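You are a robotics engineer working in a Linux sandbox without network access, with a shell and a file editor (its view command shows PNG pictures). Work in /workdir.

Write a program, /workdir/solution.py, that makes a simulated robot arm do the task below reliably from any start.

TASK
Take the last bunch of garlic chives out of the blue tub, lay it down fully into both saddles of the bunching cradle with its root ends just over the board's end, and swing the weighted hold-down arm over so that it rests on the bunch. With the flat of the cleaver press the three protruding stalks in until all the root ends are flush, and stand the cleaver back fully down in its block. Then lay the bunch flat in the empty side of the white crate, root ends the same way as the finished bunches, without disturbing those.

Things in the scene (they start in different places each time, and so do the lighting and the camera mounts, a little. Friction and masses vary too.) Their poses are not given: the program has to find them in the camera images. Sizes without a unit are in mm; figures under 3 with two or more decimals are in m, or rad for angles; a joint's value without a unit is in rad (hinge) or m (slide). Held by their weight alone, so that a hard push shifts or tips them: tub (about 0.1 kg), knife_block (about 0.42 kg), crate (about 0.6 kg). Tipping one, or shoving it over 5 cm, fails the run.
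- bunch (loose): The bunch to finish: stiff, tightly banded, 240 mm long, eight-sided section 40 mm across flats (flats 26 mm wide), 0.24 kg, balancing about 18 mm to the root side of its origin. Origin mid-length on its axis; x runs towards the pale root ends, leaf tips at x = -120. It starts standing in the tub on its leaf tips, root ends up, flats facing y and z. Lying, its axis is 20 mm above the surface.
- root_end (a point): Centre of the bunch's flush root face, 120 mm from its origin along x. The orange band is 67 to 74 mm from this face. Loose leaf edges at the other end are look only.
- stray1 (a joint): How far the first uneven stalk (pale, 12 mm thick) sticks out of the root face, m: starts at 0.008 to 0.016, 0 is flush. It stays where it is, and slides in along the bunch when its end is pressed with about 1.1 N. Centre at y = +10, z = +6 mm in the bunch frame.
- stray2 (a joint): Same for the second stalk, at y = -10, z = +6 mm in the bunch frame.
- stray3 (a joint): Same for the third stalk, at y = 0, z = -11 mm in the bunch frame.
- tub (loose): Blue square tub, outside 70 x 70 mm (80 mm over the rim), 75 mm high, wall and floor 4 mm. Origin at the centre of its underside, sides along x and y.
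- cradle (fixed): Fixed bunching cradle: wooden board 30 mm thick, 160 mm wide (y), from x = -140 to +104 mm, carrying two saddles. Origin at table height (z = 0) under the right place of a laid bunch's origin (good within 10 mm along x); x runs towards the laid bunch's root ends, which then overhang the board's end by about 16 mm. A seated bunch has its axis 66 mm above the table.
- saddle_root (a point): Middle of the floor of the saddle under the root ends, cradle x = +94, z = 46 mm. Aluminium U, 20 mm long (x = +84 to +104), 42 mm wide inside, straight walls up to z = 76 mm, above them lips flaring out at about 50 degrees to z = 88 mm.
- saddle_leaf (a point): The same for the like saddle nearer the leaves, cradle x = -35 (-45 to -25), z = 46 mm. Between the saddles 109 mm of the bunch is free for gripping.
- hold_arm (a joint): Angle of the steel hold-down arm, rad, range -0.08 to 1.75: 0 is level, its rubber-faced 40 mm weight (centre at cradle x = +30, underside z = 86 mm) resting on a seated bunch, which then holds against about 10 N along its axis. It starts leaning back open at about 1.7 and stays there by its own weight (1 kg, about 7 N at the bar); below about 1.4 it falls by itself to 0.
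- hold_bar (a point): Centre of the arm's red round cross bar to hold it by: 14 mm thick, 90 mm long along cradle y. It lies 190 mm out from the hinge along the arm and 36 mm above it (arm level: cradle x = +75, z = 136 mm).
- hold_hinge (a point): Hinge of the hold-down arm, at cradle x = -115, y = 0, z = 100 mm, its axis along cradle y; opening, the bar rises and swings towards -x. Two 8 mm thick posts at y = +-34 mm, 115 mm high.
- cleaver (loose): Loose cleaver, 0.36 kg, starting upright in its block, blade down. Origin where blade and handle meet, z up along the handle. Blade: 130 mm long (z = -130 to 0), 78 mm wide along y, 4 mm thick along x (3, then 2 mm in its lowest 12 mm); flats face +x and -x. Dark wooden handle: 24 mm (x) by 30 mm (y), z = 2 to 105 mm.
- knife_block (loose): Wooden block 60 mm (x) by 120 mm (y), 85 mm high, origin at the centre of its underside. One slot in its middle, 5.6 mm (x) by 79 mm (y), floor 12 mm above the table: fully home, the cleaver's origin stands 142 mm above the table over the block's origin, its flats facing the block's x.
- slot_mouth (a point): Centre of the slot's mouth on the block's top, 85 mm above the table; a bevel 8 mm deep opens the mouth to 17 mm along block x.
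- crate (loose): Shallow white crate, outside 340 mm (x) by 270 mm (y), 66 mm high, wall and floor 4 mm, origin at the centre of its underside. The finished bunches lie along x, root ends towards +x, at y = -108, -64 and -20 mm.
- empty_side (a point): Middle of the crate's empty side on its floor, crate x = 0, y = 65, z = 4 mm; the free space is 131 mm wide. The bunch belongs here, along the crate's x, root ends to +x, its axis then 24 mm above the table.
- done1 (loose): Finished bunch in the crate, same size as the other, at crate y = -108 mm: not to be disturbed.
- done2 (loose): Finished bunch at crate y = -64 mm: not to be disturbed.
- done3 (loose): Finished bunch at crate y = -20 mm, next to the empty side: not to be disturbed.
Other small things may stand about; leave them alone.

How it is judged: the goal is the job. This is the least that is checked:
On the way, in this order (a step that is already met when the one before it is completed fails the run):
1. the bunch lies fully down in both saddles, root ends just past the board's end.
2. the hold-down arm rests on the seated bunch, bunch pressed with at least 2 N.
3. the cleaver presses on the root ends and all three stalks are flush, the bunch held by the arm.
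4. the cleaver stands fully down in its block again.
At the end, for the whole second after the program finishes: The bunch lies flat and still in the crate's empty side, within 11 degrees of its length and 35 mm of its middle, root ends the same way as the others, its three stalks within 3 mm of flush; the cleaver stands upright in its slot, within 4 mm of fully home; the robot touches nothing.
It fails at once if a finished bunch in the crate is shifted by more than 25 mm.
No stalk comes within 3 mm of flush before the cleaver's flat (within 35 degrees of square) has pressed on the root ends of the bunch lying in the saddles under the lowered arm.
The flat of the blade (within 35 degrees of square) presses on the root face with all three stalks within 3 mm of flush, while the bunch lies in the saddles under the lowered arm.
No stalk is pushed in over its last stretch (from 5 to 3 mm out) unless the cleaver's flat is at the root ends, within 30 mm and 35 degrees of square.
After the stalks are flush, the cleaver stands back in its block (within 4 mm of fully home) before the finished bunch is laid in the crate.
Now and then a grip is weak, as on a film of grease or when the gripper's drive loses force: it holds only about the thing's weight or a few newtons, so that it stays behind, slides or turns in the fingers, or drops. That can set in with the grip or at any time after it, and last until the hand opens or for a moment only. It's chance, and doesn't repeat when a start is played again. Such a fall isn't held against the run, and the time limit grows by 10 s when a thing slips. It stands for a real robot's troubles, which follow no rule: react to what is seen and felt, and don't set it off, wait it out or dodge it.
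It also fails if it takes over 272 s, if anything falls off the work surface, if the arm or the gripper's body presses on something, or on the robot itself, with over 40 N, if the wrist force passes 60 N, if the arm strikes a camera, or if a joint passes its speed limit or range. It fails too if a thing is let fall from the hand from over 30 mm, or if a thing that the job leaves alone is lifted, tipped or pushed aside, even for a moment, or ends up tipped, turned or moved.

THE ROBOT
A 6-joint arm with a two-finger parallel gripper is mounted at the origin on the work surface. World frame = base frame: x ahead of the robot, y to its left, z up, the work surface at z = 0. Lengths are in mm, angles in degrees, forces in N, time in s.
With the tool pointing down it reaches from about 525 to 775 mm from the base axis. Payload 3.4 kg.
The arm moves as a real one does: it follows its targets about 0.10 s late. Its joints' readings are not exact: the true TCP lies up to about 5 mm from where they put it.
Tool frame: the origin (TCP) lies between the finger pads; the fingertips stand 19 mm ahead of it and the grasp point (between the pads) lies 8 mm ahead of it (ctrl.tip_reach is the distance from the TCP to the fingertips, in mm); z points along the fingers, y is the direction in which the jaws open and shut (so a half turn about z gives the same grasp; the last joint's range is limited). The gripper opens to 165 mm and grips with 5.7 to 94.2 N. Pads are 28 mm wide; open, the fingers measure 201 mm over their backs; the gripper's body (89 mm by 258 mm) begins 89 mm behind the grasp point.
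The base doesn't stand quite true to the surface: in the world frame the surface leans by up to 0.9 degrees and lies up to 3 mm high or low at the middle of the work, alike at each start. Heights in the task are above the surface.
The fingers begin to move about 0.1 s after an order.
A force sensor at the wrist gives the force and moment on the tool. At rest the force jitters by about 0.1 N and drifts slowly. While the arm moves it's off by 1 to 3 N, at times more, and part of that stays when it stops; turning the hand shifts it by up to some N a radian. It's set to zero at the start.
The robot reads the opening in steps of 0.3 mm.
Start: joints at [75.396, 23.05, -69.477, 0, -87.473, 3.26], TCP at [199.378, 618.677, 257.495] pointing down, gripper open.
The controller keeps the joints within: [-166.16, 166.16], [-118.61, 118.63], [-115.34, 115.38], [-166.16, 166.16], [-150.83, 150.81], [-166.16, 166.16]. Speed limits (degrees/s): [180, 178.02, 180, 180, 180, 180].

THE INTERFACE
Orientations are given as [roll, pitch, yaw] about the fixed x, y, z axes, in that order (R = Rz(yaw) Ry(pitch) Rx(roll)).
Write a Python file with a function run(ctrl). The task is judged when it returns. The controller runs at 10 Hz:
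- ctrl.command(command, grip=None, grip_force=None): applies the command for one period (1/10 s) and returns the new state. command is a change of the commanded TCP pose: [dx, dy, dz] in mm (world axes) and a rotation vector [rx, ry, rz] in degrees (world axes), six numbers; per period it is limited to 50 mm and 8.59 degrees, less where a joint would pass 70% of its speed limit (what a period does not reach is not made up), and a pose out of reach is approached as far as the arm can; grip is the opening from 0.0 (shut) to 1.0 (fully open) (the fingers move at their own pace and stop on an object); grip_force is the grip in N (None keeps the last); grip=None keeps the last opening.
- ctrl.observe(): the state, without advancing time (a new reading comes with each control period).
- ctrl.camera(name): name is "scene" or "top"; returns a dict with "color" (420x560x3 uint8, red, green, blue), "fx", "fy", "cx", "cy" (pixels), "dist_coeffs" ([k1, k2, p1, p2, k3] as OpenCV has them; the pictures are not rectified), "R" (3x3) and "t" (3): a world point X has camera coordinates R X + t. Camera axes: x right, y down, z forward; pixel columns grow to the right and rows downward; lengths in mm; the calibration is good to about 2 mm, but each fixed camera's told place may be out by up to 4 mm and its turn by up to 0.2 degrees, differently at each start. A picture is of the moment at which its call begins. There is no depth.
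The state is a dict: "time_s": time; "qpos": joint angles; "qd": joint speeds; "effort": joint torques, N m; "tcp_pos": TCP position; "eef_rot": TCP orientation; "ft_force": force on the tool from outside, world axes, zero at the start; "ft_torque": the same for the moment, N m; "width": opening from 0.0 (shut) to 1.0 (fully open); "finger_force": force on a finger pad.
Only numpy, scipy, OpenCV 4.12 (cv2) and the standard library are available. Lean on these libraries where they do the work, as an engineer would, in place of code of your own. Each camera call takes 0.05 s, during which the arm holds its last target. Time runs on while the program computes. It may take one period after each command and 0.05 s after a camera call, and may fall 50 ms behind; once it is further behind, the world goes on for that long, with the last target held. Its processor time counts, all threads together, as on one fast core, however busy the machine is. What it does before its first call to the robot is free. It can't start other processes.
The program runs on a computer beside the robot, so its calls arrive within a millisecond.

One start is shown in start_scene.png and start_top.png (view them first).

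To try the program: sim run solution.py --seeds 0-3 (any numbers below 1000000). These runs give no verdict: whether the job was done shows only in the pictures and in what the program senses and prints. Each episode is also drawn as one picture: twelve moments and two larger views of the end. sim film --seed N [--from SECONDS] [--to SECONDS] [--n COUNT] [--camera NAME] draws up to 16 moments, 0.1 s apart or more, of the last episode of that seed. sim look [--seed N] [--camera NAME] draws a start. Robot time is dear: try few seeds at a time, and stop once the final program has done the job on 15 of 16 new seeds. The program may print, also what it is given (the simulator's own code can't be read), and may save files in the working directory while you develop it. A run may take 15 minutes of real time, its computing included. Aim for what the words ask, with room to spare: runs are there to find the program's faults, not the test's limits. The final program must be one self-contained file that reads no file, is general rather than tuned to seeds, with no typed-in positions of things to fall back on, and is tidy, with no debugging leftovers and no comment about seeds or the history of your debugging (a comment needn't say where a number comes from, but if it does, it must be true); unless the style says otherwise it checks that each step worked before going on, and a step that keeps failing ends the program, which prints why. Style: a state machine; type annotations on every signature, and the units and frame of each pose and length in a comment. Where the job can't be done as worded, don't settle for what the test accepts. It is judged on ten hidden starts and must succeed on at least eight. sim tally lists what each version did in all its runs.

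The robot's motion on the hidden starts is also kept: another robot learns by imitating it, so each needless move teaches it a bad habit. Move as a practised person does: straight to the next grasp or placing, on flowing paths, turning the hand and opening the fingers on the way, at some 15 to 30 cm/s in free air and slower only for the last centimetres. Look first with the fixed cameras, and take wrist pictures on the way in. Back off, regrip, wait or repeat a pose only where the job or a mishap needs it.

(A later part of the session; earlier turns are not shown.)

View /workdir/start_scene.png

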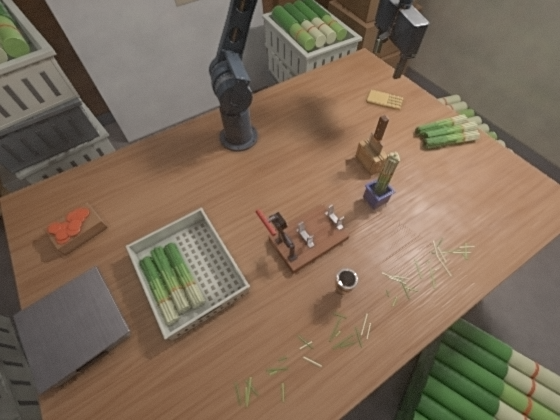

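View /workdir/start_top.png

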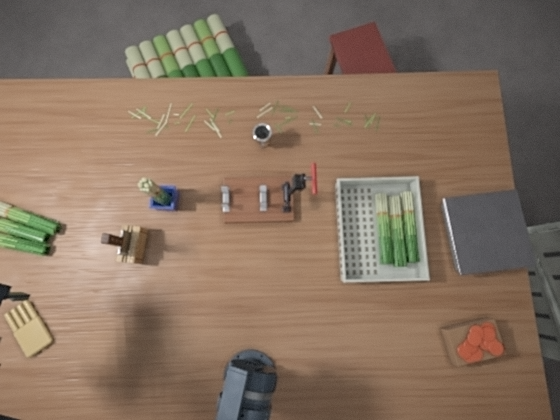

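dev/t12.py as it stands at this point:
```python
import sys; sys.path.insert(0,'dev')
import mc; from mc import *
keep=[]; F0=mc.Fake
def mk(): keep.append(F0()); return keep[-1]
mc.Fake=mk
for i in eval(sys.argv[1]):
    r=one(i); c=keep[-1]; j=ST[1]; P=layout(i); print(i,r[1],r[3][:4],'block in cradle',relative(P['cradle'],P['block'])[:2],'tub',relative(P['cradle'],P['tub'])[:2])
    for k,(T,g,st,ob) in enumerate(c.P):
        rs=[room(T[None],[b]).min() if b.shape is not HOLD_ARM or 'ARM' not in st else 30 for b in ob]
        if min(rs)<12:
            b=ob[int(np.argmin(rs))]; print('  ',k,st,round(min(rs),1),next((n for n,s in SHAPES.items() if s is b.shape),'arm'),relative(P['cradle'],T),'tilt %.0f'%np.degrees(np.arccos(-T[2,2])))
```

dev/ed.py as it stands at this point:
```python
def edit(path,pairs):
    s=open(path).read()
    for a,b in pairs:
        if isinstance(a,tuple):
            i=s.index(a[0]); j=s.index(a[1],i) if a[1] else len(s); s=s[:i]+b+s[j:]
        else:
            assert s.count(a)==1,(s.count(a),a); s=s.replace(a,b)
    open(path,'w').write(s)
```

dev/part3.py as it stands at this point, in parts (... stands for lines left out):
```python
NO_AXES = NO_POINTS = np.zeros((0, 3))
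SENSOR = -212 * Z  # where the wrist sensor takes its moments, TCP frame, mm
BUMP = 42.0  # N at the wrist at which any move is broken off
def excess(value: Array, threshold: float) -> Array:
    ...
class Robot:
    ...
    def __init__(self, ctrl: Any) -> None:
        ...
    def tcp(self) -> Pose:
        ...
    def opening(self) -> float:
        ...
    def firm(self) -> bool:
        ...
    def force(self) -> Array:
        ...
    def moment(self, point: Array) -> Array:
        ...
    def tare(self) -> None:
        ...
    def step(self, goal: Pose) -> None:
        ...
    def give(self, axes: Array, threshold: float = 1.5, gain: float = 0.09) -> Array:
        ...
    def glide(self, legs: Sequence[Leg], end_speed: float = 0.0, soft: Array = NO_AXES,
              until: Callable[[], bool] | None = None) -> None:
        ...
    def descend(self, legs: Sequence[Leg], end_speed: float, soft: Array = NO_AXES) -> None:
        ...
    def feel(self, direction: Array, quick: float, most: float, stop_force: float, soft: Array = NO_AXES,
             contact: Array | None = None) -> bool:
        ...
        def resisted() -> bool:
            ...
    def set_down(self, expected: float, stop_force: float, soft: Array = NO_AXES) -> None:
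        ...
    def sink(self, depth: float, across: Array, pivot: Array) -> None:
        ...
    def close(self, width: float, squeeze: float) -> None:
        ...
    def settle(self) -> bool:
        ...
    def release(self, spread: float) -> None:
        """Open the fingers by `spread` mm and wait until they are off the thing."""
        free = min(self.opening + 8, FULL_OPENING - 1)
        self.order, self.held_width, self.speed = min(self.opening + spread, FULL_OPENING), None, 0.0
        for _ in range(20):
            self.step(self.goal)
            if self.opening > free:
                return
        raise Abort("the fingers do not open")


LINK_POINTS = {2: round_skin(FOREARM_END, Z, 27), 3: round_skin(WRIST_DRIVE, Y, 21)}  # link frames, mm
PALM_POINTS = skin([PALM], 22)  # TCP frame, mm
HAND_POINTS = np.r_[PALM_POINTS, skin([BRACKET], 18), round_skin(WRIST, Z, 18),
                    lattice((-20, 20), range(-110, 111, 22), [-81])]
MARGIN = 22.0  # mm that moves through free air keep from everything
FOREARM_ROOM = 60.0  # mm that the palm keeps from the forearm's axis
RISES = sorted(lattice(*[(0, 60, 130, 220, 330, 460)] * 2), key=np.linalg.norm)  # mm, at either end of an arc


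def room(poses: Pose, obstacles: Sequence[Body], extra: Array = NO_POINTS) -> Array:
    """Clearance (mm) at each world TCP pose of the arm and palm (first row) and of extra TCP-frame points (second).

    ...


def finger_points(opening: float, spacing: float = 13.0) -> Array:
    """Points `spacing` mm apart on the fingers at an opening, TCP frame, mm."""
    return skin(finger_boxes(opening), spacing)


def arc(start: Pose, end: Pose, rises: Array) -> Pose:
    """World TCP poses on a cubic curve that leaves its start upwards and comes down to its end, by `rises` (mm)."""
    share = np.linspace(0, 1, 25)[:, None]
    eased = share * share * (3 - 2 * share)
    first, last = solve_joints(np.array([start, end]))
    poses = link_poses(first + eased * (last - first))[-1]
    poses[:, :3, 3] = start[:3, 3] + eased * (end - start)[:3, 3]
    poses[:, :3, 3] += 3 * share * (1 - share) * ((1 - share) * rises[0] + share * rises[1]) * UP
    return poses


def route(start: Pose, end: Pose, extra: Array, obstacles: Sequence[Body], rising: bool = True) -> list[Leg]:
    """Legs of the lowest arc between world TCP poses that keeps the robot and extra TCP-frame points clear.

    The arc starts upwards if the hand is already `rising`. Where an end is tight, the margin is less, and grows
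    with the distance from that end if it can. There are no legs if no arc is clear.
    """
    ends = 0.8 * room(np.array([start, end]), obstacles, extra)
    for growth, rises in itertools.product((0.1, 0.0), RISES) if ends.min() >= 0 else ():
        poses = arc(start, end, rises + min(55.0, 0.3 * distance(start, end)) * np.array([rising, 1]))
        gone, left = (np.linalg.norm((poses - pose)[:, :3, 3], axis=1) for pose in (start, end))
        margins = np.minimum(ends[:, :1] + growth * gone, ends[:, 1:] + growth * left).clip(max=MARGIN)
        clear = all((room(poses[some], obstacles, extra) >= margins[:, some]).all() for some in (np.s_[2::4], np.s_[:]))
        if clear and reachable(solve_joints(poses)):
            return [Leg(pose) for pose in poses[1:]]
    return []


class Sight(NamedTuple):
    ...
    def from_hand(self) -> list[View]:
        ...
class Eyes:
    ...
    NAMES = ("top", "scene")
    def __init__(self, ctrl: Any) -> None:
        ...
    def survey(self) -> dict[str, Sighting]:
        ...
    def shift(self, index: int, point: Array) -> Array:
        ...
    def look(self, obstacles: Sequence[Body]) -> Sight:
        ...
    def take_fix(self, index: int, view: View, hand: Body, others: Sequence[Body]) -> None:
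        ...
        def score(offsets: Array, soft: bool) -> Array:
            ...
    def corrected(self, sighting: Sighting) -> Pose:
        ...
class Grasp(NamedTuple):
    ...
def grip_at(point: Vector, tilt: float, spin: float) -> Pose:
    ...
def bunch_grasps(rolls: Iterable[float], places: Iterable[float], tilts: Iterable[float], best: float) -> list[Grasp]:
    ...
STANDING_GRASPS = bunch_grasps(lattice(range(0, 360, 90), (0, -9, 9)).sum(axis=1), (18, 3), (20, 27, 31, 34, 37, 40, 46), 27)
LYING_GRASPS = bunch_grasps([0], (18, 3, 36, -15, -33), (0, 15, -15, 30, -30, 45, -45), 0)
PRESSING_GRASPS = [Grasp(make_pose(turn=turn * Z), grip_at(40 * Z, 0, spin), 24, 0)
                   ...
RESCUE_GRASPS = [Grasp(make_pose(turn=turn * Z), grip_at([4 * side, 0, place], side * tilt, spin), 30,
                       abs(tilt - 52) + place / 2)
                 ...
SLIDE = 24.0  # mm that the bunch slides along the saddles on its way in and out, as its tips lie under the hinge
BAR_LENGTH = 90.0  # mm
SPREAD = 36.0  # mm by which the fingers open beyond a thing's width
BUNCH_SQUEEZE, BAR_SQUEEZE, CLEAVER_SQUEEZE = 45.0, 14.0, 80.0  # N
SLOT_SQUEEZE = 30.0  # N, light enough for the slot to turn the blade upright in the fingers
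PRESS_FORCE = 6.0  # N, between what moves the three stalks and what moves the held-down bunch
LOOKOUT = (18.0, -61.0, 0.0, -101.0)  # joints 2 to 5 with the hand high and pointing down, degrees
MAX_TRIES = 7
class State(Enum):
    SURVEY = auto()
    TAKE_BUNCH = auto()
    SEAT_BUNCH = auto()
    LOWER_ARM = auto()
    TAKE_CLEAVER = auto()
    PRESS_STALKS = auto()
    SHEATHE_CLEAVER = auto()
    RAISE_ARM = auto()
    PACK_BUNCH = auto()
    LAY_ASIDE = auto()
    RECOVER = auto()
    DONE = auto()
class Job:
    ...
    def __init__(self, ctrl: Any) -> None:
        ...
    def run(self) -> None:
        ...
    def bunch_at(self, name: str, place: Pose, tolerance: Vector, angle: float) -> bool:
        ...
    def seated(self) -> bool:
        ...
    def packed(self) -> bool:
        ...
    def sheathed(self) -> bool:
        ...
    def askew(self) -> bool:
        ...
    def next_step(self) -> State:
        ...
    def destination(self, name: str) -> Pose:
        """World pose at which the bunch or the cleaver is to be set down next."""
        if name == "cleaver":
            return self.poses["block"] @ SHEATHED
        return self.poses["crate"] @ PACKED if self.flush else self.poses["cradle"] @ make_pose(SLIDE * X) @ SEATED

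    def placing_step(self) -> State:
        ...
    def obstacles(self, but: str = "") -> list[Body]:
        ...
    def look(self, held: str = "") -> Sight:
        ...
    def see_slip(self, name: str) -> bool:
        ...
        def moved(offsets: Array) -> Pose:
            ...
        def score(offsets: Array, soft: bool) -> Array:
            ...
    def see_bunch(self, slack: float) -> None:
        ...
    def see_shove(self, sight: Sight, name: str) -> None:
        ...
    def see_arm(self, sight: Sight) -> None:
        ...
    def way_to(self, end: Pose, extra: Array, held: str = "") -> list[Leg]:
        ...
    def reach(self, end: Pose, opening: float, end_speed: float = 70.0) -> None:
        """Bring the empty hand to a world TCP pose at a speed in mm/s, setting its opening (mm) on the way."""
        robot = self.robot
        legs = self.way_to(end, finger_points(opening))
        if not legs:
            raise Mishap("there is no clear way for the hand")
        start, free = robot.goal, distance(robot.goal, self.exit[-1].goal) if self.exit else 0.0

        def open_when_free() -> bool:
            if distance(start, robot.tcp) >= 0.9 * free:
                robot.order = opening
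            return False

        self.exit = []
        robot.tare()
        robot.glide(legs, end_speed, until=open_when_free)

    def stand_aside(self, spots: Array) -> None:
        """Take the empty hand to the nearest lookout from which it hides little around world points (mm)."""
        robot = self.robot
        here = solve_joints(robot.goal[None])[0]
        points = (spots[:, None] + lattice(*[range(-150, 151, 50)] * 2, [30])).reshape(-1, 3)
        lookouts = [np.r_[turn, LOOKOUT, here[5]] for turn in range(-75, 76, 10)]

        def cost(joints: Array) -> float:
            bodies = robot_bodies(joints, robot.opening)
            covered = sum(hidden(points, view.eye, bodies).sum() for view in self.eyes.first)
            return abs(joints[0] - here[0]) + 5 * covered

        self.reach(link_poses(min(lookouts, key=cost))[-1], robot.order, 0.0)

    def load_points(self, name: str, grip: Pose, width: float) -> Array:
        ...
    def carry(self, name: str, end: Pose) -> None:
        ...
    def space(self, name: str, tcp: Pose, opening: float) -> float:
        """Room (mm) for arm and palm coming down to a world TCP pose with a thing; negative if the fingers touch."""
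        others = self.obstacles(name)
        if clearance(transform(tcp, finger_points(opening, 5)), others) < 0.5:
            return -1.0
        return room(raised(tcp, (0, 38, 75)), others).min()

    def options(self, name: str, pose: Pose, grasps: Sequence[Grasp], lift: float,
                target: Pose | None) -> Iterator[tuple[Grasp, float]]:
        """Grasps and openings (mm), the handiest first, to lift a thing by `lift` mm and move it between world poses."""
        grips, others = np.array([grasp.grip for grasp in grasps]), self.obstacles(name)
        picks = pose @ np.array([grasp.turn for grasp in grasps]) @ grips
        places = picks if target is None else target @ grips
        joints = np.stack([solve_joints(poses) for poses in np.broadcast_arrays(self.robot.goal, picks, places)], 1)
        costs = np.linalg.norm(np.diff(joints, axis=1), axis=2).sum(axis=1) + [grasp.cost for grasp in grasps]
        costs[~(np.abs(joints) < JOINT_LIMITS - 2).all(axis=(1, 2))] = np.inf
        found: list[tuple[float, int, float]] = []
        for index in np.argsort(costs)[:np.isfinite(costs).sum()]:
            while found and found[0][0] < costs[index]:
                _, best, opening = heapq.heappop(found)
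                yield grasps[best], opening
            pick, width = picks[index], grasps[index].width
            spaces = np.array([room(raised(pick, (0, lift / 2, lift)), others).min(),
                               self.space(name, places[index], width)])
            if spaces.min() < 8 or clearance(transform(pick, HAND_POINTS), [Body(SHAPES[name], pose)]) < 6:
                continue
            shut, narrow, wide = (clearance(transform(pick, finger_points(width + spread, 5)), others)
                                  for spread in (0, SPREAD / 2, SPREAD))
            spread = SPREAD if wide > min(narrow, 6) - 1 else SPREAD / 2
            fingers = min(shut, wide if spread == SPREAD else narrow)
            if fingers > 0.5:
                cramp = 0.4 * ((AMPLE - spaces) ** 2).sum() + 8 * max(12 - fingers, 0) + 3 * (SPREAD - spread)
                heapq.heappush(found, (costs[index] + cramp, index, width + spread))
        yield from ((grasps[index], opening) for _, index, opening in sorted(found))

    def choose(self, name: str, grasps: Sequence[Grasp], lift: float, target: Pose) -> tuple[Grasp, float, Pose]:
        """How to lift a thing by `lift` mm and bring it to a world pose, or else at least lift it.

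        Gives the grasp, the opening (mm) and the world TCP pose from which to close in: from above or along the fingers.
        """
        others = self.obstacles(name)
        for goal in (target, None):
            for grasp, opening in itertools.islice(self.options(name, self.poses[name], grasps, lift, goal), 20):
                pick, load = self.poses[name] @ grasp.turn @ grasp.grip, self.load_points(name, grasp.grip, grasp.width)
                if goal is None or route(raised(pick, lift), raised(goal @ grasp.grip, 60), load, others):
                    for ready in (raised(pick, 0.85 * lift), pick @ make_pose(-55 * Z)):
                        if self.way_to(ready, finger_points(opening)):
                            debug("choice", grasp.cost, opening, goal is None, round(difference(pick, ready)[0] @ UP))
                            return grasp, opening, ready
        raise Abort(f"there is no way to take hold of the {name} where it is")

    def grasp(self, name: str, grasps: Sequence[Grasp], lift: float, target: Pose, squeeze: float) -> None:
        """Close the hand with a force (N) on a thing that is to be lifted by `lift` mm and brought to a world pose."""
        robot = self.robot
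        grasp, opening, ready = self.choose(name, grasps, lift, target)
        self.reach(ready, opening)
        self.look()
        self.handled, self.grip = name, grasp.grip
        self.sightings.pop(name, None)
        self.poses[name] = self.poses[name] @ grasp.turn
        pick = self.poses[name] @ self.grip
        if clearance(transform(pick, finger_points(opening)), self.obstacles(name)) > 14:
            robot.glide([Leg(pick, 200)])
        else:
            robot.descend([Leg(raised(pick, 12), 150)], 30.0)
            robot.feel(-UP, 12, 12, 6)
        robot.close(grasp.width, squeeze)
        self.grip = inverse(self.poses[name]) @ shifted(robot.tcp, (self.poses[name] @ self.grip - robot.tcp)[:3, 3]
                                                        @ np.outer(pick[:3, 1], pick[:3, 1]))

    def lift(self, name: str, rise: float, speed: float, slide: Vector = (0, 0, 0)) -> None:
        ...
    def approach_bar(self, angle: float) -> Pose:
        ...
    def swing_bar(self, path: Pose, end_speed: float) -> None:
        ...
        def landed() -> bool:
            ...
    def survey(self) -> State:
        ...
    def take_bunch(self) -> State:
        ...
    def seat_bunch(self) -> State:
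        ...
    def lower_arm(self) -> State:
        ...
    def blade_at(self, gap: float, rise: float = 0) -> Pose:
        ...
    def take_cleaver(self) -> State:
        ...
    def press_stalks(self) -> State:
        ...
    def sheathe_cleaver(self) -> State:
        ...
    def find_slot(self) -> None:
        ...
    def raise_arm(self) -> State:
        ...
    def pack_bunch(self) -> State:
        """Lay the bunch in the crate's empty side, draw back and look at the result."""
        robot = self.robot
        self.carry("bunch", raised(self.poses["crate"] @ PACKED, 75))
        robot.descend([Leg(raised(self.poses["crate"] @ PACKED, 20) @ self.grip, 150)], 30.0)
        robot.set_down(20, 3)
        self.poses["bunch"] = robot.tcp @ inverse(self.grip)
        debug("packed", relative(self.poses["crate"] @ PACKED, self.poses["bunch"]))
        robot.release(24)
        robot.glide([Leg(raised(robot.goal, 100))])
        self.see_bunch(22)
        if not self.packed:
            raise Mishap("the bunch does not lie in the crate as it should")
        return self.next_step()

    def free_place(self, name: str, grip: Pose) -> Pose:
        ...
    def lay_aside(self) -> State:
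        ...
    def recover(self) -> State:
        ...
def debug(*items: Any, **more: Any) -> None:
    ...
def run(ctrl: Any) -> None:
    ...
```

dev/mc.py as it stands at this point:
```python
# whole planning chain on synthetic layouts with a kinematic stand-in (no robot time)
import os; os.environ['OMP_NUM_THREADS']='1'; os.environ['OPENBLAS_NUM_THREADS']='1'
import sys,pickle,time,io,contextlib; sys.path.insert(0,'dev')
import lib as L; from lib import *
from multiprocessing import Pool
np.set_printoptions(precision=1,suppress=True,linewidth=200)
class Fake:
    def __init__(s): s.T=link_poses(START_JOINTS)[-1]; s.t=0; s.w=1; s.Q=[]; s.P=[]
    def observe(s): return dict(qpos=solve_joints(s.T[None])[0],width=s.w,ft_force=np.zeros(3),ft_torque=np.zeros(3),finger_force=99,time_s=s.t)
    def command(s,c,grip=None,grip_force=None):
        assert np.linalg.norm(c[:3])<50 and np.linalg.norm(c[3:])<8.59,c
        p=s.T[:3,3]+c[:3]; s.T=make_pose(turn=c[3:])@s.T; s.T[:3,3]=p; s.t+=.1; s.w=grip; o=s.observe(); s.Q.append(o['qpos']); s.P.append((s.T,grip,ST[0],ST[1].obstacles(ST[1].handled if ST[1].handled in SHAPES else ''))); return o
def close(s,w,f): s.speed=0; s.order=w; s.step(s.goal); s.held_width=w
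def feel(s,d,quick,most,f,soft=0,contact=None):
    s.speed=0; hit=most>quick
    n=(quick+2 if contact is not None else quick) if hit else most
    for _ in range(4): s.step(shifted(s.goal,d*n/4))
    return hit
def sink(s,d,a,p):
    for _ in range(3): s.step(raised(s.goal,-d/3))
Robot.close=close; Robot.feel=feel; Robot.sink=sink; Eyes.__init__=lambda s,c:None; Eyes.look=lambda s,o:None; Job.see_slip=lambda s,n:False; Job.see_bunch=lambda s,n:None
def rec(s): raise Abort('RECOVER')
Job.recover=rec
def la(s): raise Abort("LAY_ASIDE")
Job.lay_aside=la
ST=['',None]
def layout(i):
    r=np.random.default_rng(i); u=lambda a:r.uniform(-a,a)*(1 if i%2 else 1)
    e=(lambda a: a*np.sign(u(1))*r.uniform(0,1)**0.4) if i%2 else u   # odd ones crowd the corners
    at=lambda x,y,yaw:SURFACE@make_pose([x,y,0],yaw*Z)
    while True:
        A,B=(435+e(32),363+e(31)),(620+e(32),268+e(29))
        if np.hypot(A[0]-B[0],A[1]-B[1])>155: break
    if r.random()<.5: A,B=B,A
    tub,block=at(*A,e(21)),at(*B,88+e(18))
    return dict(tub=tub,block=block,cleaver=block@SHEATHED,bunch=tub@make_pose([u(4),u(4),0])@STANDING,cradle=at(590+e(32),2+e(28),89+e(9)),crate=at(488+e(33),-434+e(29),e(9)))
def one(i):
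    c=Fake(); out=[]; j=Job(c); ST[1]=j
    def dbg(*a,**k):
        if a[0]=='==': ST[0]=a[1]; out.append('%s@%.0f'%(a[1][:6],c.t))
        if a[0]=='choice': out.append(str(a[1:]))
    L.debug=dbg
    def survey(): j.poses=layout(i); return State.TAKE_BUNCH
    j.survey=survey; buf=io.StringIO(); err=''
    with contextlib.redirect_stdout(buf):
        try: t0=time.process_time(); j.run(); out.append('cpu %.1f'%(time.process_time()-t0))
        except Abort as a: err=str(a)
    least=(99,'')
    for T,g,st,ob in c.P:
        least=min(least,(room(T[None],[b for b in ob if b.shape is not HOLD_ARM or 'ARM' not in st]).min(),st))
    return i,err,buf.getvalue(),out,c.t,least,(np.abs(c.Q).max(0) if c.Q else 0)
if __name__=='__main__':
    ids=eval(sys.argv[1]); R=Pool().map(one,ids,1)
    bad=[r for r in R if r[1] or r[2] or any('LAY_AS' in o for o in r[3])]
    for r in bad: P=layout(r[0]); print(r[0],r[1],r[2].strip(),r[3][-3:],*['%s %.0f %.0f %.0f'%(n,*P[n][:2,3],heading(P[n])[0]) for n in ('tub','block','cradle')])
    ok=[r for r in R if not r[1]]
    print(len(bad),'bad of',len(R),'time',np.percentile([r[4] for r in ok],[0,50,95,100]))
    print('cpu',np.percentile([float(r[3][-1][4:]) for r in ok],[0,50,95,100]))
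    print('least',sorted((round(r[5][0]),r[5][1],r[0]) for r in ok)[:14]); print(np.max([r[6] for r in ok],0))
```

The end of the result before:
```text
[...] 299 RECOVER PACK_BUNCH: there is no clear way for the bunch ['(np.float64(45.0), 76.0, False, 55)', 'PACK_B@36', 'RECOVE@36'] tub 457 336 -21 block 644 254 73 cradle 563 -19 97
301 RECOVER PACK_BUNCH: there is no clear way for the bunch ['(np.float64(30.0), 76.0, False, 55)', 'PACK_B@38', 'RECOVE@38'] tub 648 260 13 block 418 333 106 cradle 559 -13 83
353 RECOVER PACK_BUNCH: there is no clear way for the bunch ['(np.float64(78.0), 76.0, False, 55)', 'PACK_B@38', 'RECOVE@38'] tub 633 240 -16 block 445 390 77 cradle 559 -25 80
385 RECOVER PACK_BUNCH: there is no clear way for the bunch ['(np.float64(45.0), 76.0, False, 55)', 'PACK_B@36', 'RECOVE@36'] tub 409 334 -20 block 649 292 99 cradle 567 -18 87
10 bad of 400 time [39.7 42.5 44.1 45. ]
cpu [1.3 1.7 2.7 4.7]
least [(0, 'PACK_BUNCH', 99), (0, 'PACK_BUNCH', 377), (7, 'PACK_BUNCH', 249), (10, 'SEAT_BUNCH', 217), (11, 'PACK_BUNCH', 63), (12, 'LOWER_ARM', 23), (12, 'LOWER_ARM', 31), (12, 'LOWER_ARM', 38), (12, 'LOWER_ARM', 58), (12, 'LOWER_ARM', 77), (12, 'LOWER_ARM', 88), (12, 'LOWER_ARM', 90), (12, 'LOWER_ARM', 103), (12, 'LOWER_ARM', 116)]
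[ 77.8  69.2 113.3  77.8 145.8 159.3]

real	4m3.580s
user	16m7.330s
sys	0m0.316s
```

```bash
cd /workdir && cat > dev/t15.py <<'E'
import sys; sys.path.insert(0,'dev')
from mc import *
def show(tag,P):
    c=Fake(); j=Job(c); j.poses=P; j.flush=True; T=j.destination('bunch'); oth=j.obstacles('bunch')
    print(tag,'packed in cradle',relative(P['cradle'],T)[:2],'yaw %.0f'%(heading(P['cradle'])[0]-heading(T)[0]),['%d:%s'%(t,[int(max(j.space('bunch',T@grip_at(p*X,t,s),40) for s in (0,180))) for p in (3,18,36)]) for t in (-30,-15,0,15,30)])
for i in eval(sys.argv[1]): show(i,layout(i))
for i,P in enumerate(pickle.load(open('data/layouts.pkl','rb'))): show('real%d'%i,P)
E
python3 dev/t15.py "[13,57,65,125,161,247,299,301,353,385,99,377,249]"; python3 dev/t12.py "[99,377,249]"
```

```text
13 packed in cradle [-322.8   12.7] yaw 82 ['-30:[-1, 25, 22]', '-15:[11, 6, 4]', '0:[2, 1, 0]', '15:[0, 0, 0]', '30:[0, 13, 25]']
57 packed in cradle [-334.7   46.6] yaw 78 ['-30:[-1, -1, -1]', '-15:[30, 30, 21]', '0:[13, 9, 6]', '15:[4, 1, 0]', '30:[0, 0, 0]']
65 packed in cradle [-335.    56.7] yaw 90 ['-30:[-1, 25, 25]', '-15:[30, 23, 16]', '0:[16, 16, 16]', '15:[16, 16, 16]', '30:[16, 17, 19]']
125 packed in cradle [-326.     3.5] yaw 72 ['-30:[-1, -1, -1]', '-15:[24, 15, 9]', '0:[4, 1, 0]', '15:[0, 0, 0]', '30:[0, 0, 16]']
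161 packed in cradle [-325.5   12.6] yaw 76 ['-30:[-1, -1, -1]', '-15:[22, 13, 8]', '0:[4, 1, 0]', '15:[0, 0, 0]', '30:[0, 0, 16]']
247 packed in cradle [-327.2   75.1] yaw 104 ['-30:[25, 25, 25]', '-15:[18, 12, 12]', '0:[11, 12, 15]', '15:[19, 23, 27]', '30:[25, 25, 25]']
299 packed in cradle [-319.2   80.5] yaw 100 ['-30:[25, 25, 25]', '-15:[29, 15, 5]', '0:[5, 5, 5]', '15:[7, 10, 13]', '30:[17, 19, 23]']
301 packed in cradle [-339.6   51.2] yaw 84 ['-30:[-1, -1, -1]', '-15:[30, 30, 21]', '0:[18, 17, 15]', '15:[15, 14, 12]', '30:[11, 12, 12]']
353 packed in cradle [-330.1  -16. ] yaw 88 ['-30:[21, 15, 14]', '-15:[12, 11, 11]', '0:[10, 10, 10]', '15:[10, 12, 24]', '30:[25, 25, 25]']
385 packed in cradle [-327.3   37.5] yaw 80 ['-30:[-1, -1, -1]', '-15:[30, 21, 9]', '0:[5, 3, 1]', '15:[0, 0, 0]', '30:[0, 0, 1]']
99 packed in cradle [-329.6   17.5] yaw 76 ['-30:[-1, -1, -1]', '-15:[28, 18, 11]', '0:[7, 4, 1]', '15:[0, 0, 0]', '30:[0, 0, 12]']
377 packed in cradle [-323.9   13. ] yaw 91 ['-30:[-1, -1, 6]', '-15:[5, 5, 5]', '0:[5, 5, 5]', '15:[6, 6, 8]', '30:[20, 25, 25]']
249 packed in cradle [-329.6   16.2] yaw 91 ['-30:[-1, 24, 13]', '-15:[10, 10, 11]', '0:[10, 10, 11]', '15:[11, 11, 11]', '30:[20, 25, 25]']
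real0 packed in cradle [-339.6   72. ] yaw 79 ['-30:[-1, -1, -1]', '-15:[30, 30, 30]', '0:[29, 17, 11]', '15:[10, 7, 4]', '30:[2, 0, 0]']
real1 packed in cradle [-373.3  135.2] yaw 104 ['-30:[25, 25, 25]', '-15:[30, 30, 30]', '0:[30, 30, 30]', '15:[30, 30, 30]', '30:[25, 25, 25]']
real2 packed in cradle [-357.9    5.3] yaw 90 ['-30:[25, 25, 25]', '-15:[30, 30, 30]', '0:[30, 30, 30]', '15:[30, 30, 30]', '30:[25, 25, 25]']
real3 packed in cradle [-349.6   69.5] yaw 99 ['-30:[25, 25, 25]', '-15:[30, 30, 30]', '0:[30, 30, 30]', '15:[30, 30, 30]', '30:[25, 25, 25]']
real4 packed in cradle [-377.7   75.6] yaw 85 ['-30:[-1, -1, 25]', '-15:[30, 30, 30]', '0:[30, 30, 30]', '15:[30, 30, 30]', '30:[25, 25, 25]']
real5 packed in cradle [-402.2   82.8] yaw 81 ['-30:[-1, -1, -1]', '-15:[30, 30, 30]', '0:[30, 30, 30]', '15:[30, 30, 30]', '30:[25, 25, 25]']
real6 packed in cradle [-378.9   79.6] yaw 95 ['-30:[25, 25, 25]', '-15:[30, 30, 30]', '0:[30, 30, 30]', '15:[30, 30, 30]', '30:[25, 25, 25]']
real7 packed in cradle [-397.4   76.4] yaw 83 ['-30:[-1, -1, -1]', '-15:[30, 30, 30]', '0:[30, 30, 30]', '15:[30, 30, 30]', '30:[25, 25, 25]']
real8 packed in cradle [-387.9  144. ] yaw 93 ['-30:[-1, -1, -1]', '-15:[30, 30, 30]', '0:[30, 30, 30]', '15:[30, 30, 30]', '30:[25, 25, 25]']
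real9 packed in cradle [-332.2  132.3] yaw 87 ['-30:[-1, -1, -1]', '-15:[30, 30, 30]', '0:[30, 30, 30]', '15:[17, 11, 10]', '30:[9, 8, 7]']
real10 packed in cradle [-369.6   96.4] yaw 87 ['-30:[-1, -1, 25]', '-15:[30, 30, 30]', '0:[30, 30, 30]', '15:[30, 30, 30]', '30:[25, 25, 25]']
real11 packed in cradle [-385.8   24.4] yaw 76 ['-30:[-1, -1, -1]', '-15:[30, 30, 30]', '0:[30, 30, 30]', '15:[30, 30, 30]', '30:[25, 25, 25]']
real12 packed in cradle [-386.8   23.9] yaw 86 ['-30:[25, 25, 25]', '-15:[30, 30, 30]', '0:[30, 30, 30]', '15:[30, 30, 30]', '30:[25, 25, 25]']
real13 packed in cradle [-416.8   69.5] yaw 78 ['-30:[-1, -1, -1]', '-15:[30, 30, 30]', '0:[30, 30, 30]', '15:[30, 30, 30]', '30:[25, 25, 25]']
real14 packed in cradle [-356.7  181.8] yaw 102 ['-30:[-1, -1, 25]', '-15:[30, 30, 30]', '0:[30, 30, 30]', '15:[30, 30, 30]', '30:[25, 25, 25]']
real15 packed in cradle [-399.1   36. ] yaw 86 ['-30:[25, 25, 25]', '-15:[30, 30, 30]', '0:[30, 30, 30]', '15:[30, 30, 30]', '30:[25, 25, 25]']
real16 packed in cradle [-351.7   99.7] yaw 84 ['-30:[-1, -1, -1]', '-15:[30, 30, 30]', '0:[30, 30, 28]', '15:[26, 25, 23]', '30:[23, 21, 20]']
real17 packed in cradle [-353.    83.7] yaw 90 ['-30:[25, 25, 25]', '-15:[30, 30, 30]', '0:[30, 30, 30]', '15:[30, 30, 30]', '30:[25, 25, 25]']
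real18 packed in cradle [-394.6   68.8] yaw 81 ['-30:[-1, -1, -1]', '-15:[30, 30, 30]', '0:[30, 30, 30]', '15:[30, 30, 30]', '30:[25, 25, 25]']
real19 packed in cradle [-399.9   36.6] yaw 85 ['-30:[-1, 25, 25]', '-15:[30, 30, 30]', '0:[30, 30, 30]', '15:[30, 30, 30]', '30:[25, 25, 25]']
real20 packed in cradle [-361.6  118.4] yaw 86 ['-30:[-1, -1, -1]', '-15:[30, 30, 30]', '0:[30, 30, 30]', '15:[30, 30, 30]', '30:[25, 25, 25]']
99  ['SURVEY@0', 'TAKE_B@0', '(np.float64(0.0), 76.0, False, 85)', 'SEAT_B@5'] block in cradle [403.  145.3] tub [276.5 -55.5]
   407 PACK_BUNCH 0.0 arm [-319.2    0.1  188.2] tilt 1
   408 PACK_BUNCH 0.8 arm [-321.7    0.1  167.6] tilt 1
   409 PACK_BUNCH 3.4 arm [-323.3    0.1  149.8] tilt 1
   410 PACK_BUNCH 5.3 arm [-324.2    0.1  134.8] tilt 1
   411 PACK_BUNCH 4.2 arm [-324.7    0.1  122.6] tilt 1
   412 PACK_BUNCH 6.2 arm [-325.1    0.1  113.4] tilt 1
   413 PACK_BUNCH 4.6 arm [-325.3    0.1  107. ] tilt 1
   414 PACK_BUNCH 5.2 arm [-325.3    0.1   99.3] tilt 1
   415 PACK_BUNCH 4.7 arm [-325.3    0.1   86.3] tilt 1
   416 PACK_BUNCH 6.1 arm [-325.3    0.1   73.5] tilt 1
   417 PACK_BUNCH 9.7 arm [-325.3    0.1   63.5] tilt 1
   428 PACK_BUNCH 5.3 arm [-325.3    0.1   78. ] tilt 1
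   429 PACK_BUNCH 6.1 arm [-325.3    0.1   94.5] tilt 1
   430 PACK_BUNCH 5.0 arm [-325.3    0.1  108. ] tilt 1
   431 PACK_BUNCH 5.5 arm [-325.3    0.1  118.4] tilt 1
   432 PACK_BUNCH 4.2 arm [-325.3    0.1  125.9] tilt 1
   433 PACK_BUNCH 5.4 arm [-325.3    0.1  129.6] tilt 1
   434 PACK_BUNCH 6.9 arm [-325.3    0.1  132. ] tilt 1
377  ['SURVEY@0', 'TAKE_B@0', '(np.float64(0.0), 76.0, False, 85)', 'SEAT_B@4'] block in cradle [271.9  10. ] tub [346.1 202.8]
   392 PACK_BUNCH 0.0 arm [-318.2   -4.9  187.7] tilt 1
   393 PACK_BUNCH 2.1 arm [-320.7   -4.9  167.2] tilt 1
   394 PACK_BUNCH 4.0 arm [-322.3   -4.9  149.5] tilt 1
   395 PACK_BUNCH 6.3 arm [-323.2   -4.9  134.6] tilt 1
   396 PACK_BUNCH 5.2 arm [-323.7   -4.9  122.6] tilt 1
   397 PACK_BUNCH 7.1 arm [-324.    -4.9  113.3] tilt 1
   398 PACK_BUNCH 5.4 arm [-324.3   -4.9  107. ] tilt 1
   399 PACK_BUNCH 6.1 arm [-324.3   -4.9   99.3] tilt 1
   400 PACK_BUNCH 5.5 arm [-324.3   -4.9   86.3] tilt 1
   401 PACK_BUNCH 6.9 arm [-324.3   -4.9   73.5] tilt 1
   402 PACK_BUNCH 10.3 arm [-324.3   -4.9   63.5] tilt 1
   413 PACK_BUNCH 6.2 arm [-324.3   -4.9   78. ] tilt 1
   414 PACK_BUNCH 6.9 arm [-324.3   -4.9   94.5] tilt 1
   415 PACK_BUNCH 5.8 arm [-324.3   -4.9  108. ] tilt 1
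   416 PACK_BUNCH 6.4 arm [-324.3   -4.9  118.4] tilt 1
   417 PACK_BUNCH 5.1 arm [-324.3   -4.9  125.9] tilt 1
   418 PACK_BUNCH 6.1 arm [-324.3   -4.9  129.6] tilt 1
   419 PACK_BUNCH 7.7 arm [-324.3   -4.9  132. ] tilt 1
249  ['SURVEY@0', 'TAKE_B@0', '(np.float64(0.0), 76.0, False, 85)', 'SEAT_B@5'] block in cradle [377.6 136.9] tub [272.7 -57.7]
   405 PACK_BUNCH 7.2 arm [-325.9   -1.8  187.8] tilt 1
   406 PACK_BUNCH 8.7 arm [-327.4   -1.8  167.3] tilt 1
   407 PACK_BUNCH 9.8 arm [-328.4   -1.8  149.5] tilt 1
   409 PACK_BUNCH 10.8 arm [-329.3   -1.8  122.5] tilt 1
   411 PACK_BUNCH 10.9 arm [-329.8   -1.8  107. ] tilt 1
   412 PACK_BUNCH 11.7 arm [-329.8   -1.8   99.3] tilt 1
   413 PACK_BUNCH 11.0 arm [-329.8   -1.8   86.3] tilt 1
   426 PACK_BUNCH 11.7 arm [-329.8   -1.8   78. ] tilt 1
   428 PACK_BUNCH 11.1 arm [-329.8   -1.8  108. ] tilt 1
   429 PACK_BUNCH 12.0 arm [-329.8   -1.8  118.4] tilt 1
   430 PACK_BUNCH 10.8 arm [-329.8   -1.8  125.9] tilt 1
   431 PACK_BUNCH 11.3 arm [-329.8   -1.8  129.6] tilt 1
```

```bash
cd /workdir && python3 - <<'E'
import sys; sys.path.insert(0,'dev')
from ed import edit
edit('dev/part3.py',[("""    The arc starts upwards if the hand is already `rising`. Where an end is tight, the margin is less, and grows
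    with the distance from that end if it can. There are no legs if no arc is clear.
""","""    The arc starts upwards if the hand is already `rising`, and ends in a straight drop if it has to. Where an end
    is tight the margin is less, and if it can, grows with the distance from there. No legs if no arc is clear.
"""),
("""    for growth, rises in itertools.product((0.1, 0.0), RISES) if ends.min() >= 0 else ():
        poses = arc(start, end, rises + min(55.0, 0.3 * distance(start, end)) * np.array([rising, 1]))
""","""    least_rises = min(55.0, 0.3 * distance(start, end)) * np.array([rising, 1])
    for growth, drop, rises in itertools.product((0.1, 0.0), (0, 130), RISES) if ends.min() >= 0 else ():
        poses = np.r_[arc(start, raised(end, drop), least_rises + rises)[:-1], raised(end, range(drop, -1, -26))]
"""),
("""        return self.poses["crate"] @ PACKED if self.flush else self.poses["cradle"] @ make_pose(SLIDE * X) @ SEATED
""","""        if not self.flush:
            return self.poses["cradle"] @ make_pose(SLIDE * X) @ SEATED
        middle = self.poses["crate"] @ PACKED  # given up by a few mm if the open hold-down arm crowds the hand there
        return middle @ make_pose(-np.clip(MARGIN - self.space(name, middle @ LYING_GRASPS[0].grip, 40), 0, 9) * Y)
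"""),
("""        robot = self.robot
        self.carry("bunch", raised(self.poses["crate"] @ PACKED, 75))
        robot.descend([Leg(raised(self.poses["crate"] @ PACKED, 20) @ self.grip, 150)], 30.0)
""","""        robot = self.robot
        self.carry("bunch", raised(self.destination("bunch"), 75))
        robot.descend([Leg(raised(self.destination("bunch"), 20) @ self.grip, 150)], 30.0)
"""),
("        robot.release(24)\n","        robot.release(20)\n"),
])
E
cat dev/core.py dev/part2.py dev/part3.py > dev/lib.py; time python3 dev/mc.py "[13,57,65,125,161,247,299,301,353,385,99,377,249,63,217]+list(range(401,700,2))"
```

```text
numpy/linalg/_linalg.py:2431: RuntimeWarning: invalid value encountered in det
  r = _umath_linalg.det(a, signature=signature)
numpy/linalg/_linalg.py:2431: RuntimeWarning: invalid value encountered in det
  r = _umath_linalg.det(a, signature=signature)
numpy/linalg/_linalg.py:2431: RuntimeWarning: invalid value encountered in det
  r = _umath_linalg.det(a, signature=signature)
numpy/linalg/_linalg.py:2431: RuntimeWarning: invalid value encountered in det
  r = _umath_linalg.det(a, signature=signature)
multiprocessing.pool.RemoteTraceback: 
"""
Traceback (most recent call last):
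  File "/workdir/dev/mc.py", line 46, in one
    try: t0=time.process_time(); j.run(); out.append('cpu %.1f'%(time.process_time()-t0))
                                 ~~~~~^^
  File "/workdir/dev/lib.py", line 1177, in run
    state = steps[state]()
  File "/workdir/dev/lib.py", line 1503, in take_bunch
    self.grasp("bunch", STANDING_GRASPS if standing else LYING_GRASPS, rise, target, BUNCH_SQUEEZE)
    ~~~~~~~~~~^^^^^^^^^^^^^^^^^^^^^^^^^^^^^^^^^^^^^^^^^^^^^^^^^^^^^^^^^^^^^^^^^^^^^^^^^^^^^^^^^^^^^
  File "/workdir/dev/lib.py", line 1426, in grasp
    grasp, opening, ready = self.choose(name, grasps, lift, target)
                            ~~~~~~~~~~~^^^^^^^^^^^^^^^^^^^^^^^^^^^^
  File "/workdir/dev/lib.py", line 1418, in choose
    if self.way_to(ready, finger_points(opening)):
       ~~~~~~~~~~~^^^^^^^^^^^^^^^^^^^^^^^^^^^^^^^
  File "/workdir/dev/lib.py", line 1320, in way_to
    legs = route(start, end, extra, self.obstacles(held), rising=bool(self.exit))
  File "/workdir/dev/lib.py", line 1013, in route
    clear = all((room(poses[some], obstacles, extra) >= margins[:, some]).all() for some in (np.s_[2::4], np.s_[:]))
  File "/workdir/dev/lib.py", line 1013, in <genexpr>
    clear = all((room(poses[some], obstacles, extra) >= margins[:, some]).all() for some in (np.s_[2::4], np.s_[:]))
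                 ~~~~^^^^^^^^^^^^^^^^^^^^^^^^^^^^^^^
  File "/workdir/dev/lib.py", line 974, in room
    joints, blocked = solve_joints(poses), np.full((2, len(poses)), -1.0)
                      ~~~~~~~~~~~~^^^^^^^
  File "/workdir/dev/lib.py", line 138, in solve_joints
    q4, q5, q6 = np.moveaxis(Rotation.from_matrix(hand).as_euler("ZYZ"), -1, 0)
                             ~~~~~~~~~~~~~~~~~~~~^^^^^^
  File "scipy/spatial/transform/_rotation.pyx", line 1159, in scipy.spatial.transform._rotation.Rotation.from_matrix
numpy.linalg.LinAlgError: SVD did not converge
"""

The above exception was the direct cause of the following exception:

Traceback (most recent call last):
  File "/workdir/dev/mc.py", line 53, in <module>
    ids=eval(sys.argv[1]); R=Pool().map(one,ids,1)
                             ~~~~~~~~~~^^^^^^^^^^^
numpy.linalg.LinAlgError: SVD did not converge

real	2m6.245s
user	8m15.963s
sys	0m0.195s
```

```bash
cd /workdir && python3 - <<'E'
import sys; sys.path.insert(0,'dev')
from ed import edit
edit('dev/part3.py',[(("def arc(start","def route("),'''def arc(start: Pose, end: Pose, rises: Array, drop: int) -> Pose:
    """World TCP poses on a cubic curve that goes up and comes down by `rises`, then straight down by `drop`; mm."""
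    share = np.linspace(0, 1, 25)[:-1, None]
    eased = share * share * (3 - 2 * share)
    first, last = solve_joints(np.array([start, end]))
    poses = link_poses(first + eased * (last - first))[-1]
    poses[:, :3, 3] = start[:3, 3] + eased * (raised(end, drop) - start)[:3, 3]
    poses[:, :3, 3] += 3 * share * (1 - share) * ((1 - share) * rises[0] + share * rises[1]) * UP
    return np.r_[poses, raised(end, range(drop, -1, -26))]


'''),
("poses = np.r_[arc(start, raised(end, drop), least_rises + rises)[:-1], raised(end, range(drop, -1, -26))]","poses = arc(start, end, least_rises + rises, drop)")])
E
cat dev/core.py dev/part2.py dev/part3.py > dev/lib.py; time python3 dev/mc.py "[13,57,65,125,161,247,299,301,353,385,99,377,249,63,217]+list(range(401,700,2))"
```

```text
299 RECOVER PACK_BUNCH: there is no clear way for the bunch ['(np.float64(45.0), 76.0, False, 55)', 'PACK_B@36', 'RECOVE@36'] tub 457 336 -21 block 644 254 73 cradle 563 -19 97
409 RECOVER PACK_BUNCH: there is no clear way for the bunch ['(np.float64(45.0), 76.0, False, 55)', 'PACK_B@36', 'RECOVE@36'] tub 414 334 18 block 610 239 72 cradle 571 -23 94
2 bad of 165 time [40.3 42.8 44.2 44.9]
cpu [1.5 2.6 3.3 5.2]
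least [(0, 'SEAT_BUNCH', 663), (6, 'PACK_BUNCH', 13), (9, 'PACK_BUNCH', 161), (10, 'SEAT_BUNCH', 217), (11, 'PACK_BUNCH', 377), (11, 'PACK_BUNCH', 495), (12, 'LOWER_ARM', 419), (12, 'LOWER_ARM', 427), (12, 'LOWER_ARM', 449), (12, 'LOWER_ARM', 485), (12, 'LOWER_ARM', 497), (12, 'LOWER_ARM', 507), (12, 'LOWER_ARM', 517), (12, 'LOWER_ARM', 565)]
[ 76.1  70.3 113.3  77.6 136.3 159.7]

real	2m12.450s
user	8m41.592s
sys	0m0.203s
```

```bash
cd /workdir && python3 dev/t12.py "[663,13]"; cat > dev/t14.py <<'E'
import sys; sys.path.insert(0,'dev')
import mc; from mc import *
R0=L.route
def route(start,end,extra,ob,rising=True):
    r=R0(start,end,extra,ob,rising); j=ST[1]
    if j.flush and ST[0] in('PACK_BUNCH','TAKE_BUNCH'):
        print(ST[0],len(r),room(np.array([start,end]),ob,extra).tolist(),solve_joints(np.array([start,end])).round().tolist(),j.grip[:3,3],start[:3,3],end[:3,3])
        if not r and ST[0]=='PACK_BUNCH':
          for rises in RISES[-12::2]:
            P=arc(start,end,rises+55,130); print('  ',rises,*np.array([room(p[None],ob,extra)[:,0] for p in P]).T.astype(int),sep='\n')
    return r
L.route=route
import contextlib; mc.contextlib=type('x',(),{'redirect_stdout':staticmethod(lambda b:contextlib.nullcontext())})
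one(299)
E
python3 dev/t14.py
```

```text
663  ['SURVEY@0', 'TAKE_B@0', '(np.float64(38.0), 76.0, False, 85)', 'SEAT_B@4'] block in cradle [270.1  61.6] tub [363.8 256. ]
   87 SEAT_BUNCH 9.7 cleaver [33.6  0.  76.6] tilt 46
   88 SEAT_BUNCH 5.2 cleaver [28.7  0.  76.6] tilt 46
   89 SEAT_BUNCH 3.0 cleaver [25.7  0.  76.6] tilt 46
   90 SEAT_BUNCH 2.7 cleaver [23.8  0.  76.6] tilt 46
   91 SEAT_BUNCH 1.5 cleaver [23.8  0.  75.3] tilt 46
   92 SEAT_BUNCH 0.3 cleaver [23.8  0.  74.1] tilt 46
   93 SEAT_BUNCH 0.0 cleaver [23.8  0.  72.8] tilt 46
   94 SEAT_BUNCH 0.0 cleaver [23.8  0.  71.6] tilt 46
   95 SEAT_BUNCH 0.0 cleaver [23.8  0.  71.6] tilt 46
   96 LOWER_ARM 1.0 cleaver [23.8  0.  74.7] tilt 46
   97 LOWER_ARM 8.4 cleaver [23.8  0.  83.1] tilt 46
13  ['SURVEY@0', 'TAKE_B@0', '(np.float64(0.0), 76.0, False, 25)', 'SEAT_B@4'] block in cradle [295.3   8.4] tub [391.8 143.2]
   396 PACK_BUNCH 6.4 arm [-327.5    8.3  188.4] tilt 1
   397 PACK_BUNCH 7.9 arm [-329.     8.3  167.7] tilt 1
   398 PACK_BUNCH 9.2 arm [-329.9    8.4  149.8] tilt 1
   399 PACK_BUNCH 11.5 arm [-330.5    8.4  134.8] tilt 1
   400 PACK_BUNCH 10.2 arm [-330.8    8.4  122.6] tilt 1
   402 PACK_BUNCH 10.4 arm [-331.3    8.4  107. ] tilt 1
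   403 PACK_BUNCH 11.1 arm [-331.3    8.4   99.3] tilt 1
   404 PACK_BUNCH 10.4 arm [-331.3    8.4   86.3] tilt 1
   405 PACK_BUNCH 12.0 arm [-331.3    8.4   73.5] tilt 1
   417 PACK_BUNCH 11.2 arm [-331.3    8.4   78. ] tilt 1
   418 PACK_BUNCH 12.0 arm [-331.3    8.4   94.5] tilt 1
   419 PACK_BUNCH 10.6 arm [-331.3    8.4  108. ] tilt 1
   420 PACK_BUNCH 11.5 arm [-331.3    8.4  118.4] tilt 1
   421 PACK_BUNCH 10.2 arm [-331.3    8.4  125.9] tilt 1
   422 PACK_BUNCH 10.8 arm [-331.3    8.4  129.6] tilt 1
   423 PACK_BUNCH 11.7 arm [-331.3    8.4  132. ] tilt 1
TAKE_BUNCH 0 [[30.0, 24.6570376303464], [0.0, 29.999999999999886]] [[-6.0, 16.0, -92.0, 15.0, -75.0, 73.0], [-34.0, 17.0, -97.0, 10.0, -53.0, 144.0]] [ 0.  0. 48.] [560.2  -2.2 141.4] [ 536.2 -354.6   95.4]
TAKE_BUNCH 24 [[30.0, 30.0], [0.0, 29.999999999999886]] [[-7.0, 16.0, -92.0, 15.0, -76.0, 72.0], [-35.0, 15.0, -99.0, 10.0, -53.0, 143.0]] [ 0.  0. 48.] [562.  -17.1 141.4] [ 521.2 -353.8   95.2]
TAKE_BUNCH 24 [[30.0, 30.0], [14.188841859160139, 28.487153196407963]] [[-15.0, 17.0, -70.0, -0.0, -93.0, 68.0], [-7.0, 17.0, -92.0, 15.0, -75.0, 72.0]] [ 0.  0. 48.] [ 581.5 -193.8  325.5] [562.1 -17.1 131.7]
TAKE_BUNCH 24 [[30.0, 30.0], [14.188841859160139, 28.487153196407963]] [[-15.0, 17.0, -70.0, -0.0, -93.0, 68.0], [-7.0, 17.0, -92.0, 15.0, -75.0, 72.0]] [ 0.  0. 48.] [ 581.5 -193.8  325.5] [562.1 -17.1 131.7]
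PACK_BUNCH 0 [[30.0, 30.0], [8.999999999999943, 30.0]] [[-5.0, 15.0, -93.0, 15.0, -75.0, 74.0], [-35.0, 14.0, -99.0, 10.0, -54.0, 143.0]] [0.9 0.  7.7] [559.1   6.7 142.8] [ 521.1 -353.7  110.2]
  
[  0. 460.]
[30 30 30 30 30 30 30 30 30 30 30 30 30 30 30 30 30 30 30 30 30 30 30 30 30 30 18 23 27 30]
[ 8  9  8  2  0  0  0  5 10 21 30 30 30 30 30 30 30 30 30 30 30 30 30 30 30 30 30 30 30 30]
  
[ 60. 460.]
[30 30 30 30 30 30 30 30 30 30 30 30 30 30 30 30 30 30 30 30 30 30 30 30 30 30 18 23 27 30]
[ 8 12 10  5  0  0  0  8 21 30 30 30 30 30 30 30 30 30 30 30 30 30 30 30 30 30 30 30 30 30]
  
[330. 330.]
[30 30 30 30 30 30 30 30 30 30 30 30 30 30 30 30 30 30 30 30 30 30 30 30 30 30 18 23 27 30]
[ 8 17 19 13 13 17 30 30 30 30 30 30 30 30 30 30 30 30 30 30 30 30 30 30 30 30 30 30 30 30]
  
[460. 130.]
[30 30 30 30 30 30 30 30 30 30 30 30 30 30 30 30 30 30 30 30 30 30 30 30 30 30 18 23 27 30]
[ 8 19 19 19 21 30 30 30 30 30 30 30 30 30 30 30 30 30 30 30 30 30 30 30 30 30 30 30 30 30]
  
[460. 220.]
[30 30 30 30 30 30 30 30 30 30 30 30 30 30 30 30 30 30 30 30 30 30 30 30 30 30 18 23 27 30]
[ 8 19 19 20 26 30 30 30 30 30 30 30 30 30 30 30 30 30 30 30 30 30 30 30 30 30 30 30 30 30]
  
[460. 330.]
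[30 30 30 30 30 30 30 30 30 30 30 30 30 30 30 30 30 30 30 30 30 30 30 30 30 30 18 23 27 30]
[ 8 20 20 22 30 30 30 30 30 30 30 30 30 30 30 30 30 30 30 30 30 30 30 30 30 30 30 30 30 30]
PACK_BUNCH: there is no clear way for the bunch
```

```bash
cd /workdir && python3 - <<'E'
import sys; sys.path.insert(0,'dev')
from ed import edit
edit('dev/part3.py',[
("        return room(raised(tcp, (0, 38, 75)), others).min()\n","""        poses = raised(tcp, (0, 38, 75))
        if name == "bunch" and not self.flush:  # and sliding it along the saddles
            poses = np.r_[poses, shifted(poses[:1], -SLIDE * self.poses["cradle"][:3, 0])]
        return room(poses, others).min()
"""),
("MARGIN = 22.0  # mm that moves through free air keep from everything\n","MARGINS = (22.0, 14.0, 7.0)  # mm that a move through free air keeps from everything: the first that can be had\n"),
("""    The arc starts upwards if the hand is already `rising`, and ends in a straight drop if it has to. Where an end
    is tight the margin is less, and if it can, grows with the distance from there. No legs if no arc is clear.
""","""    The arc starts upwards if the hand is already `rising`, and ends in a straight drop if it has to. Close to a
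    tight end the margin is less. There are no legs if no arc is clear.
"""),
("for growth, drop, rises in itertools.product((0.1, 0.0), (0, 130), RISES)","for margin, drop, rises in itertools.product(MARGINS, (0, 130), RISES)"),
("np.minimum(ends[:, :1] + growth * gone, ends[:, 1:] + growth * left).clip(max=MARGIN)","np.minimum(ends[:, :1] + 0.1 * gone, ends[:, 1:] + 0.1 * left).clip(max=margin)"),
("np.clip(MARGIN - self.space(name, middle @ LYING_GRASPS[0].grip, 40), 0, 9)","np.clip(22 - self.space(name, middle @ LYING_GRASPS[0].grip, 40), 0, 9)"),
])
E
cat dev/core.py dev/part2.py dev/part3.py > dev/lib.py; time python3 dev/mc.py "[13,57,65,125,161,247,299,301,353,385,99,377,249,63,217,409,663,348,64,95,146,10,17,72,93,100,149]+list(range(700,1100))"
```

```text
0 bad of 427 time [40.2 42.5 44.  44.7]
cpu [ 9.8 18.9 20.9 22.2]
least [(-1, 'SEAT_BUNCH', 1070), (2, 'PACK_BUNCH', 13), (3, 'PACK_BUNCH', 99), (3, 'PACK_BUNCH', 125), (3, 'PACK_BUNCH', 161), (3, 'PACK_BUNCH', 409), (5, 'PACK_BUNCH', 784), (7, 'PACK_BUNCH', 773), (7, 'PACK_BUNCH', 835), (8, 'PACK_BUNCH', 385), (9, 'PACK_BUNCH', 1076), (10, 'PACK_BUNCH', 301), (10, 'PACK_BUNCH', 901), (10, 'PACK_BUNCH', 968)]
[ 79.3  72.5 113.2  77.3 146.2 159.5]

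real	34m25.041s
user	136m48.211s
sys	0m0.686s
```

```bash
cd /workdir && python3 - <<'E'
import sys; sys.path.insert(0,'dev')
from ed import edit
edit('dev/part3.py',[
("MARGINS = (22.0, 14.0, 7.0)  # mm that a move through free air keeps from everything: the first that can be had\n",
"# What a move keeps from everything (mm), and how fast that is reached from a tight end (mm per mm); best first.\nMARGINS = ((22.0, 0.1), (14.0, 0.1), (7.0, 0.0))\n"),
("for margin, drop, rises in itertools.product(MARGINS, (0, 130), RISES)","for (margin, growth), drop, rises in itertools.product(MARGINS, (0, 130), RISES)"),
("ends[:, :1] + 0.1 * gone, ends[:, 1:] + 0.1 * left","ends[:, :1] + growth * gone, ends[:, 1:] + growth * left"),
(("    def choose(self","        others = self.obstacles(name)\n        for goal"),'''    def choose(self, name: str, grasps: Sequence[Grasp], rise: float, slide: Vector,
               target: Pose) -> tuple[Grasp, float, Pose]:
        """How to slide (world frame, mm) and raise (mm) a thing and bring it to a world pose, or at least to raise it.

        Gives the grasp, the opening (mm) and the world TCP pose to close in from: above it, or back along the fingers.
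        """
'''),
("self.options(name, self.poses[name], grasps, lift, goal), 20)","self.options(name, self.poses[name], grasps, rise, goal), 20)"),
("if goal is None or route(raised(pick, lift), raised(goal @ grasp.grip, 60), load, others):","if goal is None or route(raised(shifted(pick, slide), rise), raised(goal @ grasp.grip, 60), load, others):"),
("for ready in (raised(pick, 0.85 * lift),","for ready in (raised(pick, 0.85 * rise),"),
('''    def grasp(self, name: str, grasps: Sequence[Grasp], lift: float, target: Pose, squeeze: float) -> None:
        """Close the hand with a force (N) on a thing that is to be lifted by `lift` mm and brought to a world pose."""
        robot = self.robot
        grasp, opening, ready = self.choose(name, grasps, lift, target)
''','''    def grasp(self, name: str, grasps: Sequence[Grasp], rise: float, target: Pose, squeeze: float,
              slide: Vector = (0, 0, 0)) -> None:
        """Grip a thing with a force (N), so as to slide (world frame, mm), raise (mm) and bring it to a world pose."""
        robot = self.robot
        grasp, opening, ready = self.choose(name, grasps, rise, slide, target)
'''),
("rise, target, BUNCH_SQUEEZE)","rise, target, BUNCH_SQUEEZE, slide)"),
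('''grasps: Sequence[Grasp], lift: float,
                target: Pose | None) -> Iterator[tuple[Grasp, float]]:
        """Grasps and openings (mm), the handiest first, to lift a thing by `lift` mm and move it between world poses."""''',
'''grasps: Sequence[Grasp], rise: float,
                target: Pose | None) -> Iterator[tuple[Grasp, float]]:
        """Grasps and openings (mm), the handiest first, to raise a thing (mm) and move it between world poses."""'''),
("(0, lift / 2, lift)","(0, rise / 2, rise)"),
])
edit('dev/mc.py',[("    print('cpu'","    print('no-target choices',[r[0] for r in R if any('True' in o for o in r[3])],'along fingers',sum(', 85)' not in r[3][2] for r in R))\n    print('cpu'")])
E
cat dev/core.py dev/part2.py dev/part3.py > dev/lib.py; time timeout 600 python3 dev/mc.py "[1070,784,773,13,57,65,125,161,247,299,301,353,385,99,377,249,63,217,409,663,348,64,95,146,10,17,72,93,100,149]+list(range(700,730))"
```

```text
0 bad of 60 time [40.2 42.1 44.2 45.3]
no-target choices [] along fingers 8
cpu [1.8 3.2 3.7 5.2]
least [(-1, 'SEAT_BUNCH', 1070), (3, 'PACK_BUNCH', 13), (10, 'PACK_BUNCH', 99), (10, 'PACK_BUNCH', 161), (10, 'PACK_BUNCH', 301), (11, 'PACK_BUNCH', 65), (11, 'PACK_BUNCH', 385), (12, 'LOWER_ARM', 17), (12, 'LOWER_ARM', 64), (12, 'LOWER_ARM', 93), (12, 'LOWER_ARM', 299), (12, 'LOWER_ARM', 701), (12, 'LOWER_ARM', 702), (12, 'LOWER_ARM', 710)]
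[ 77.   72.5 108.8  74.4 136.6 158.6]

real	0m59.313s
user	3m46.622s
sys	0m0.235s
```

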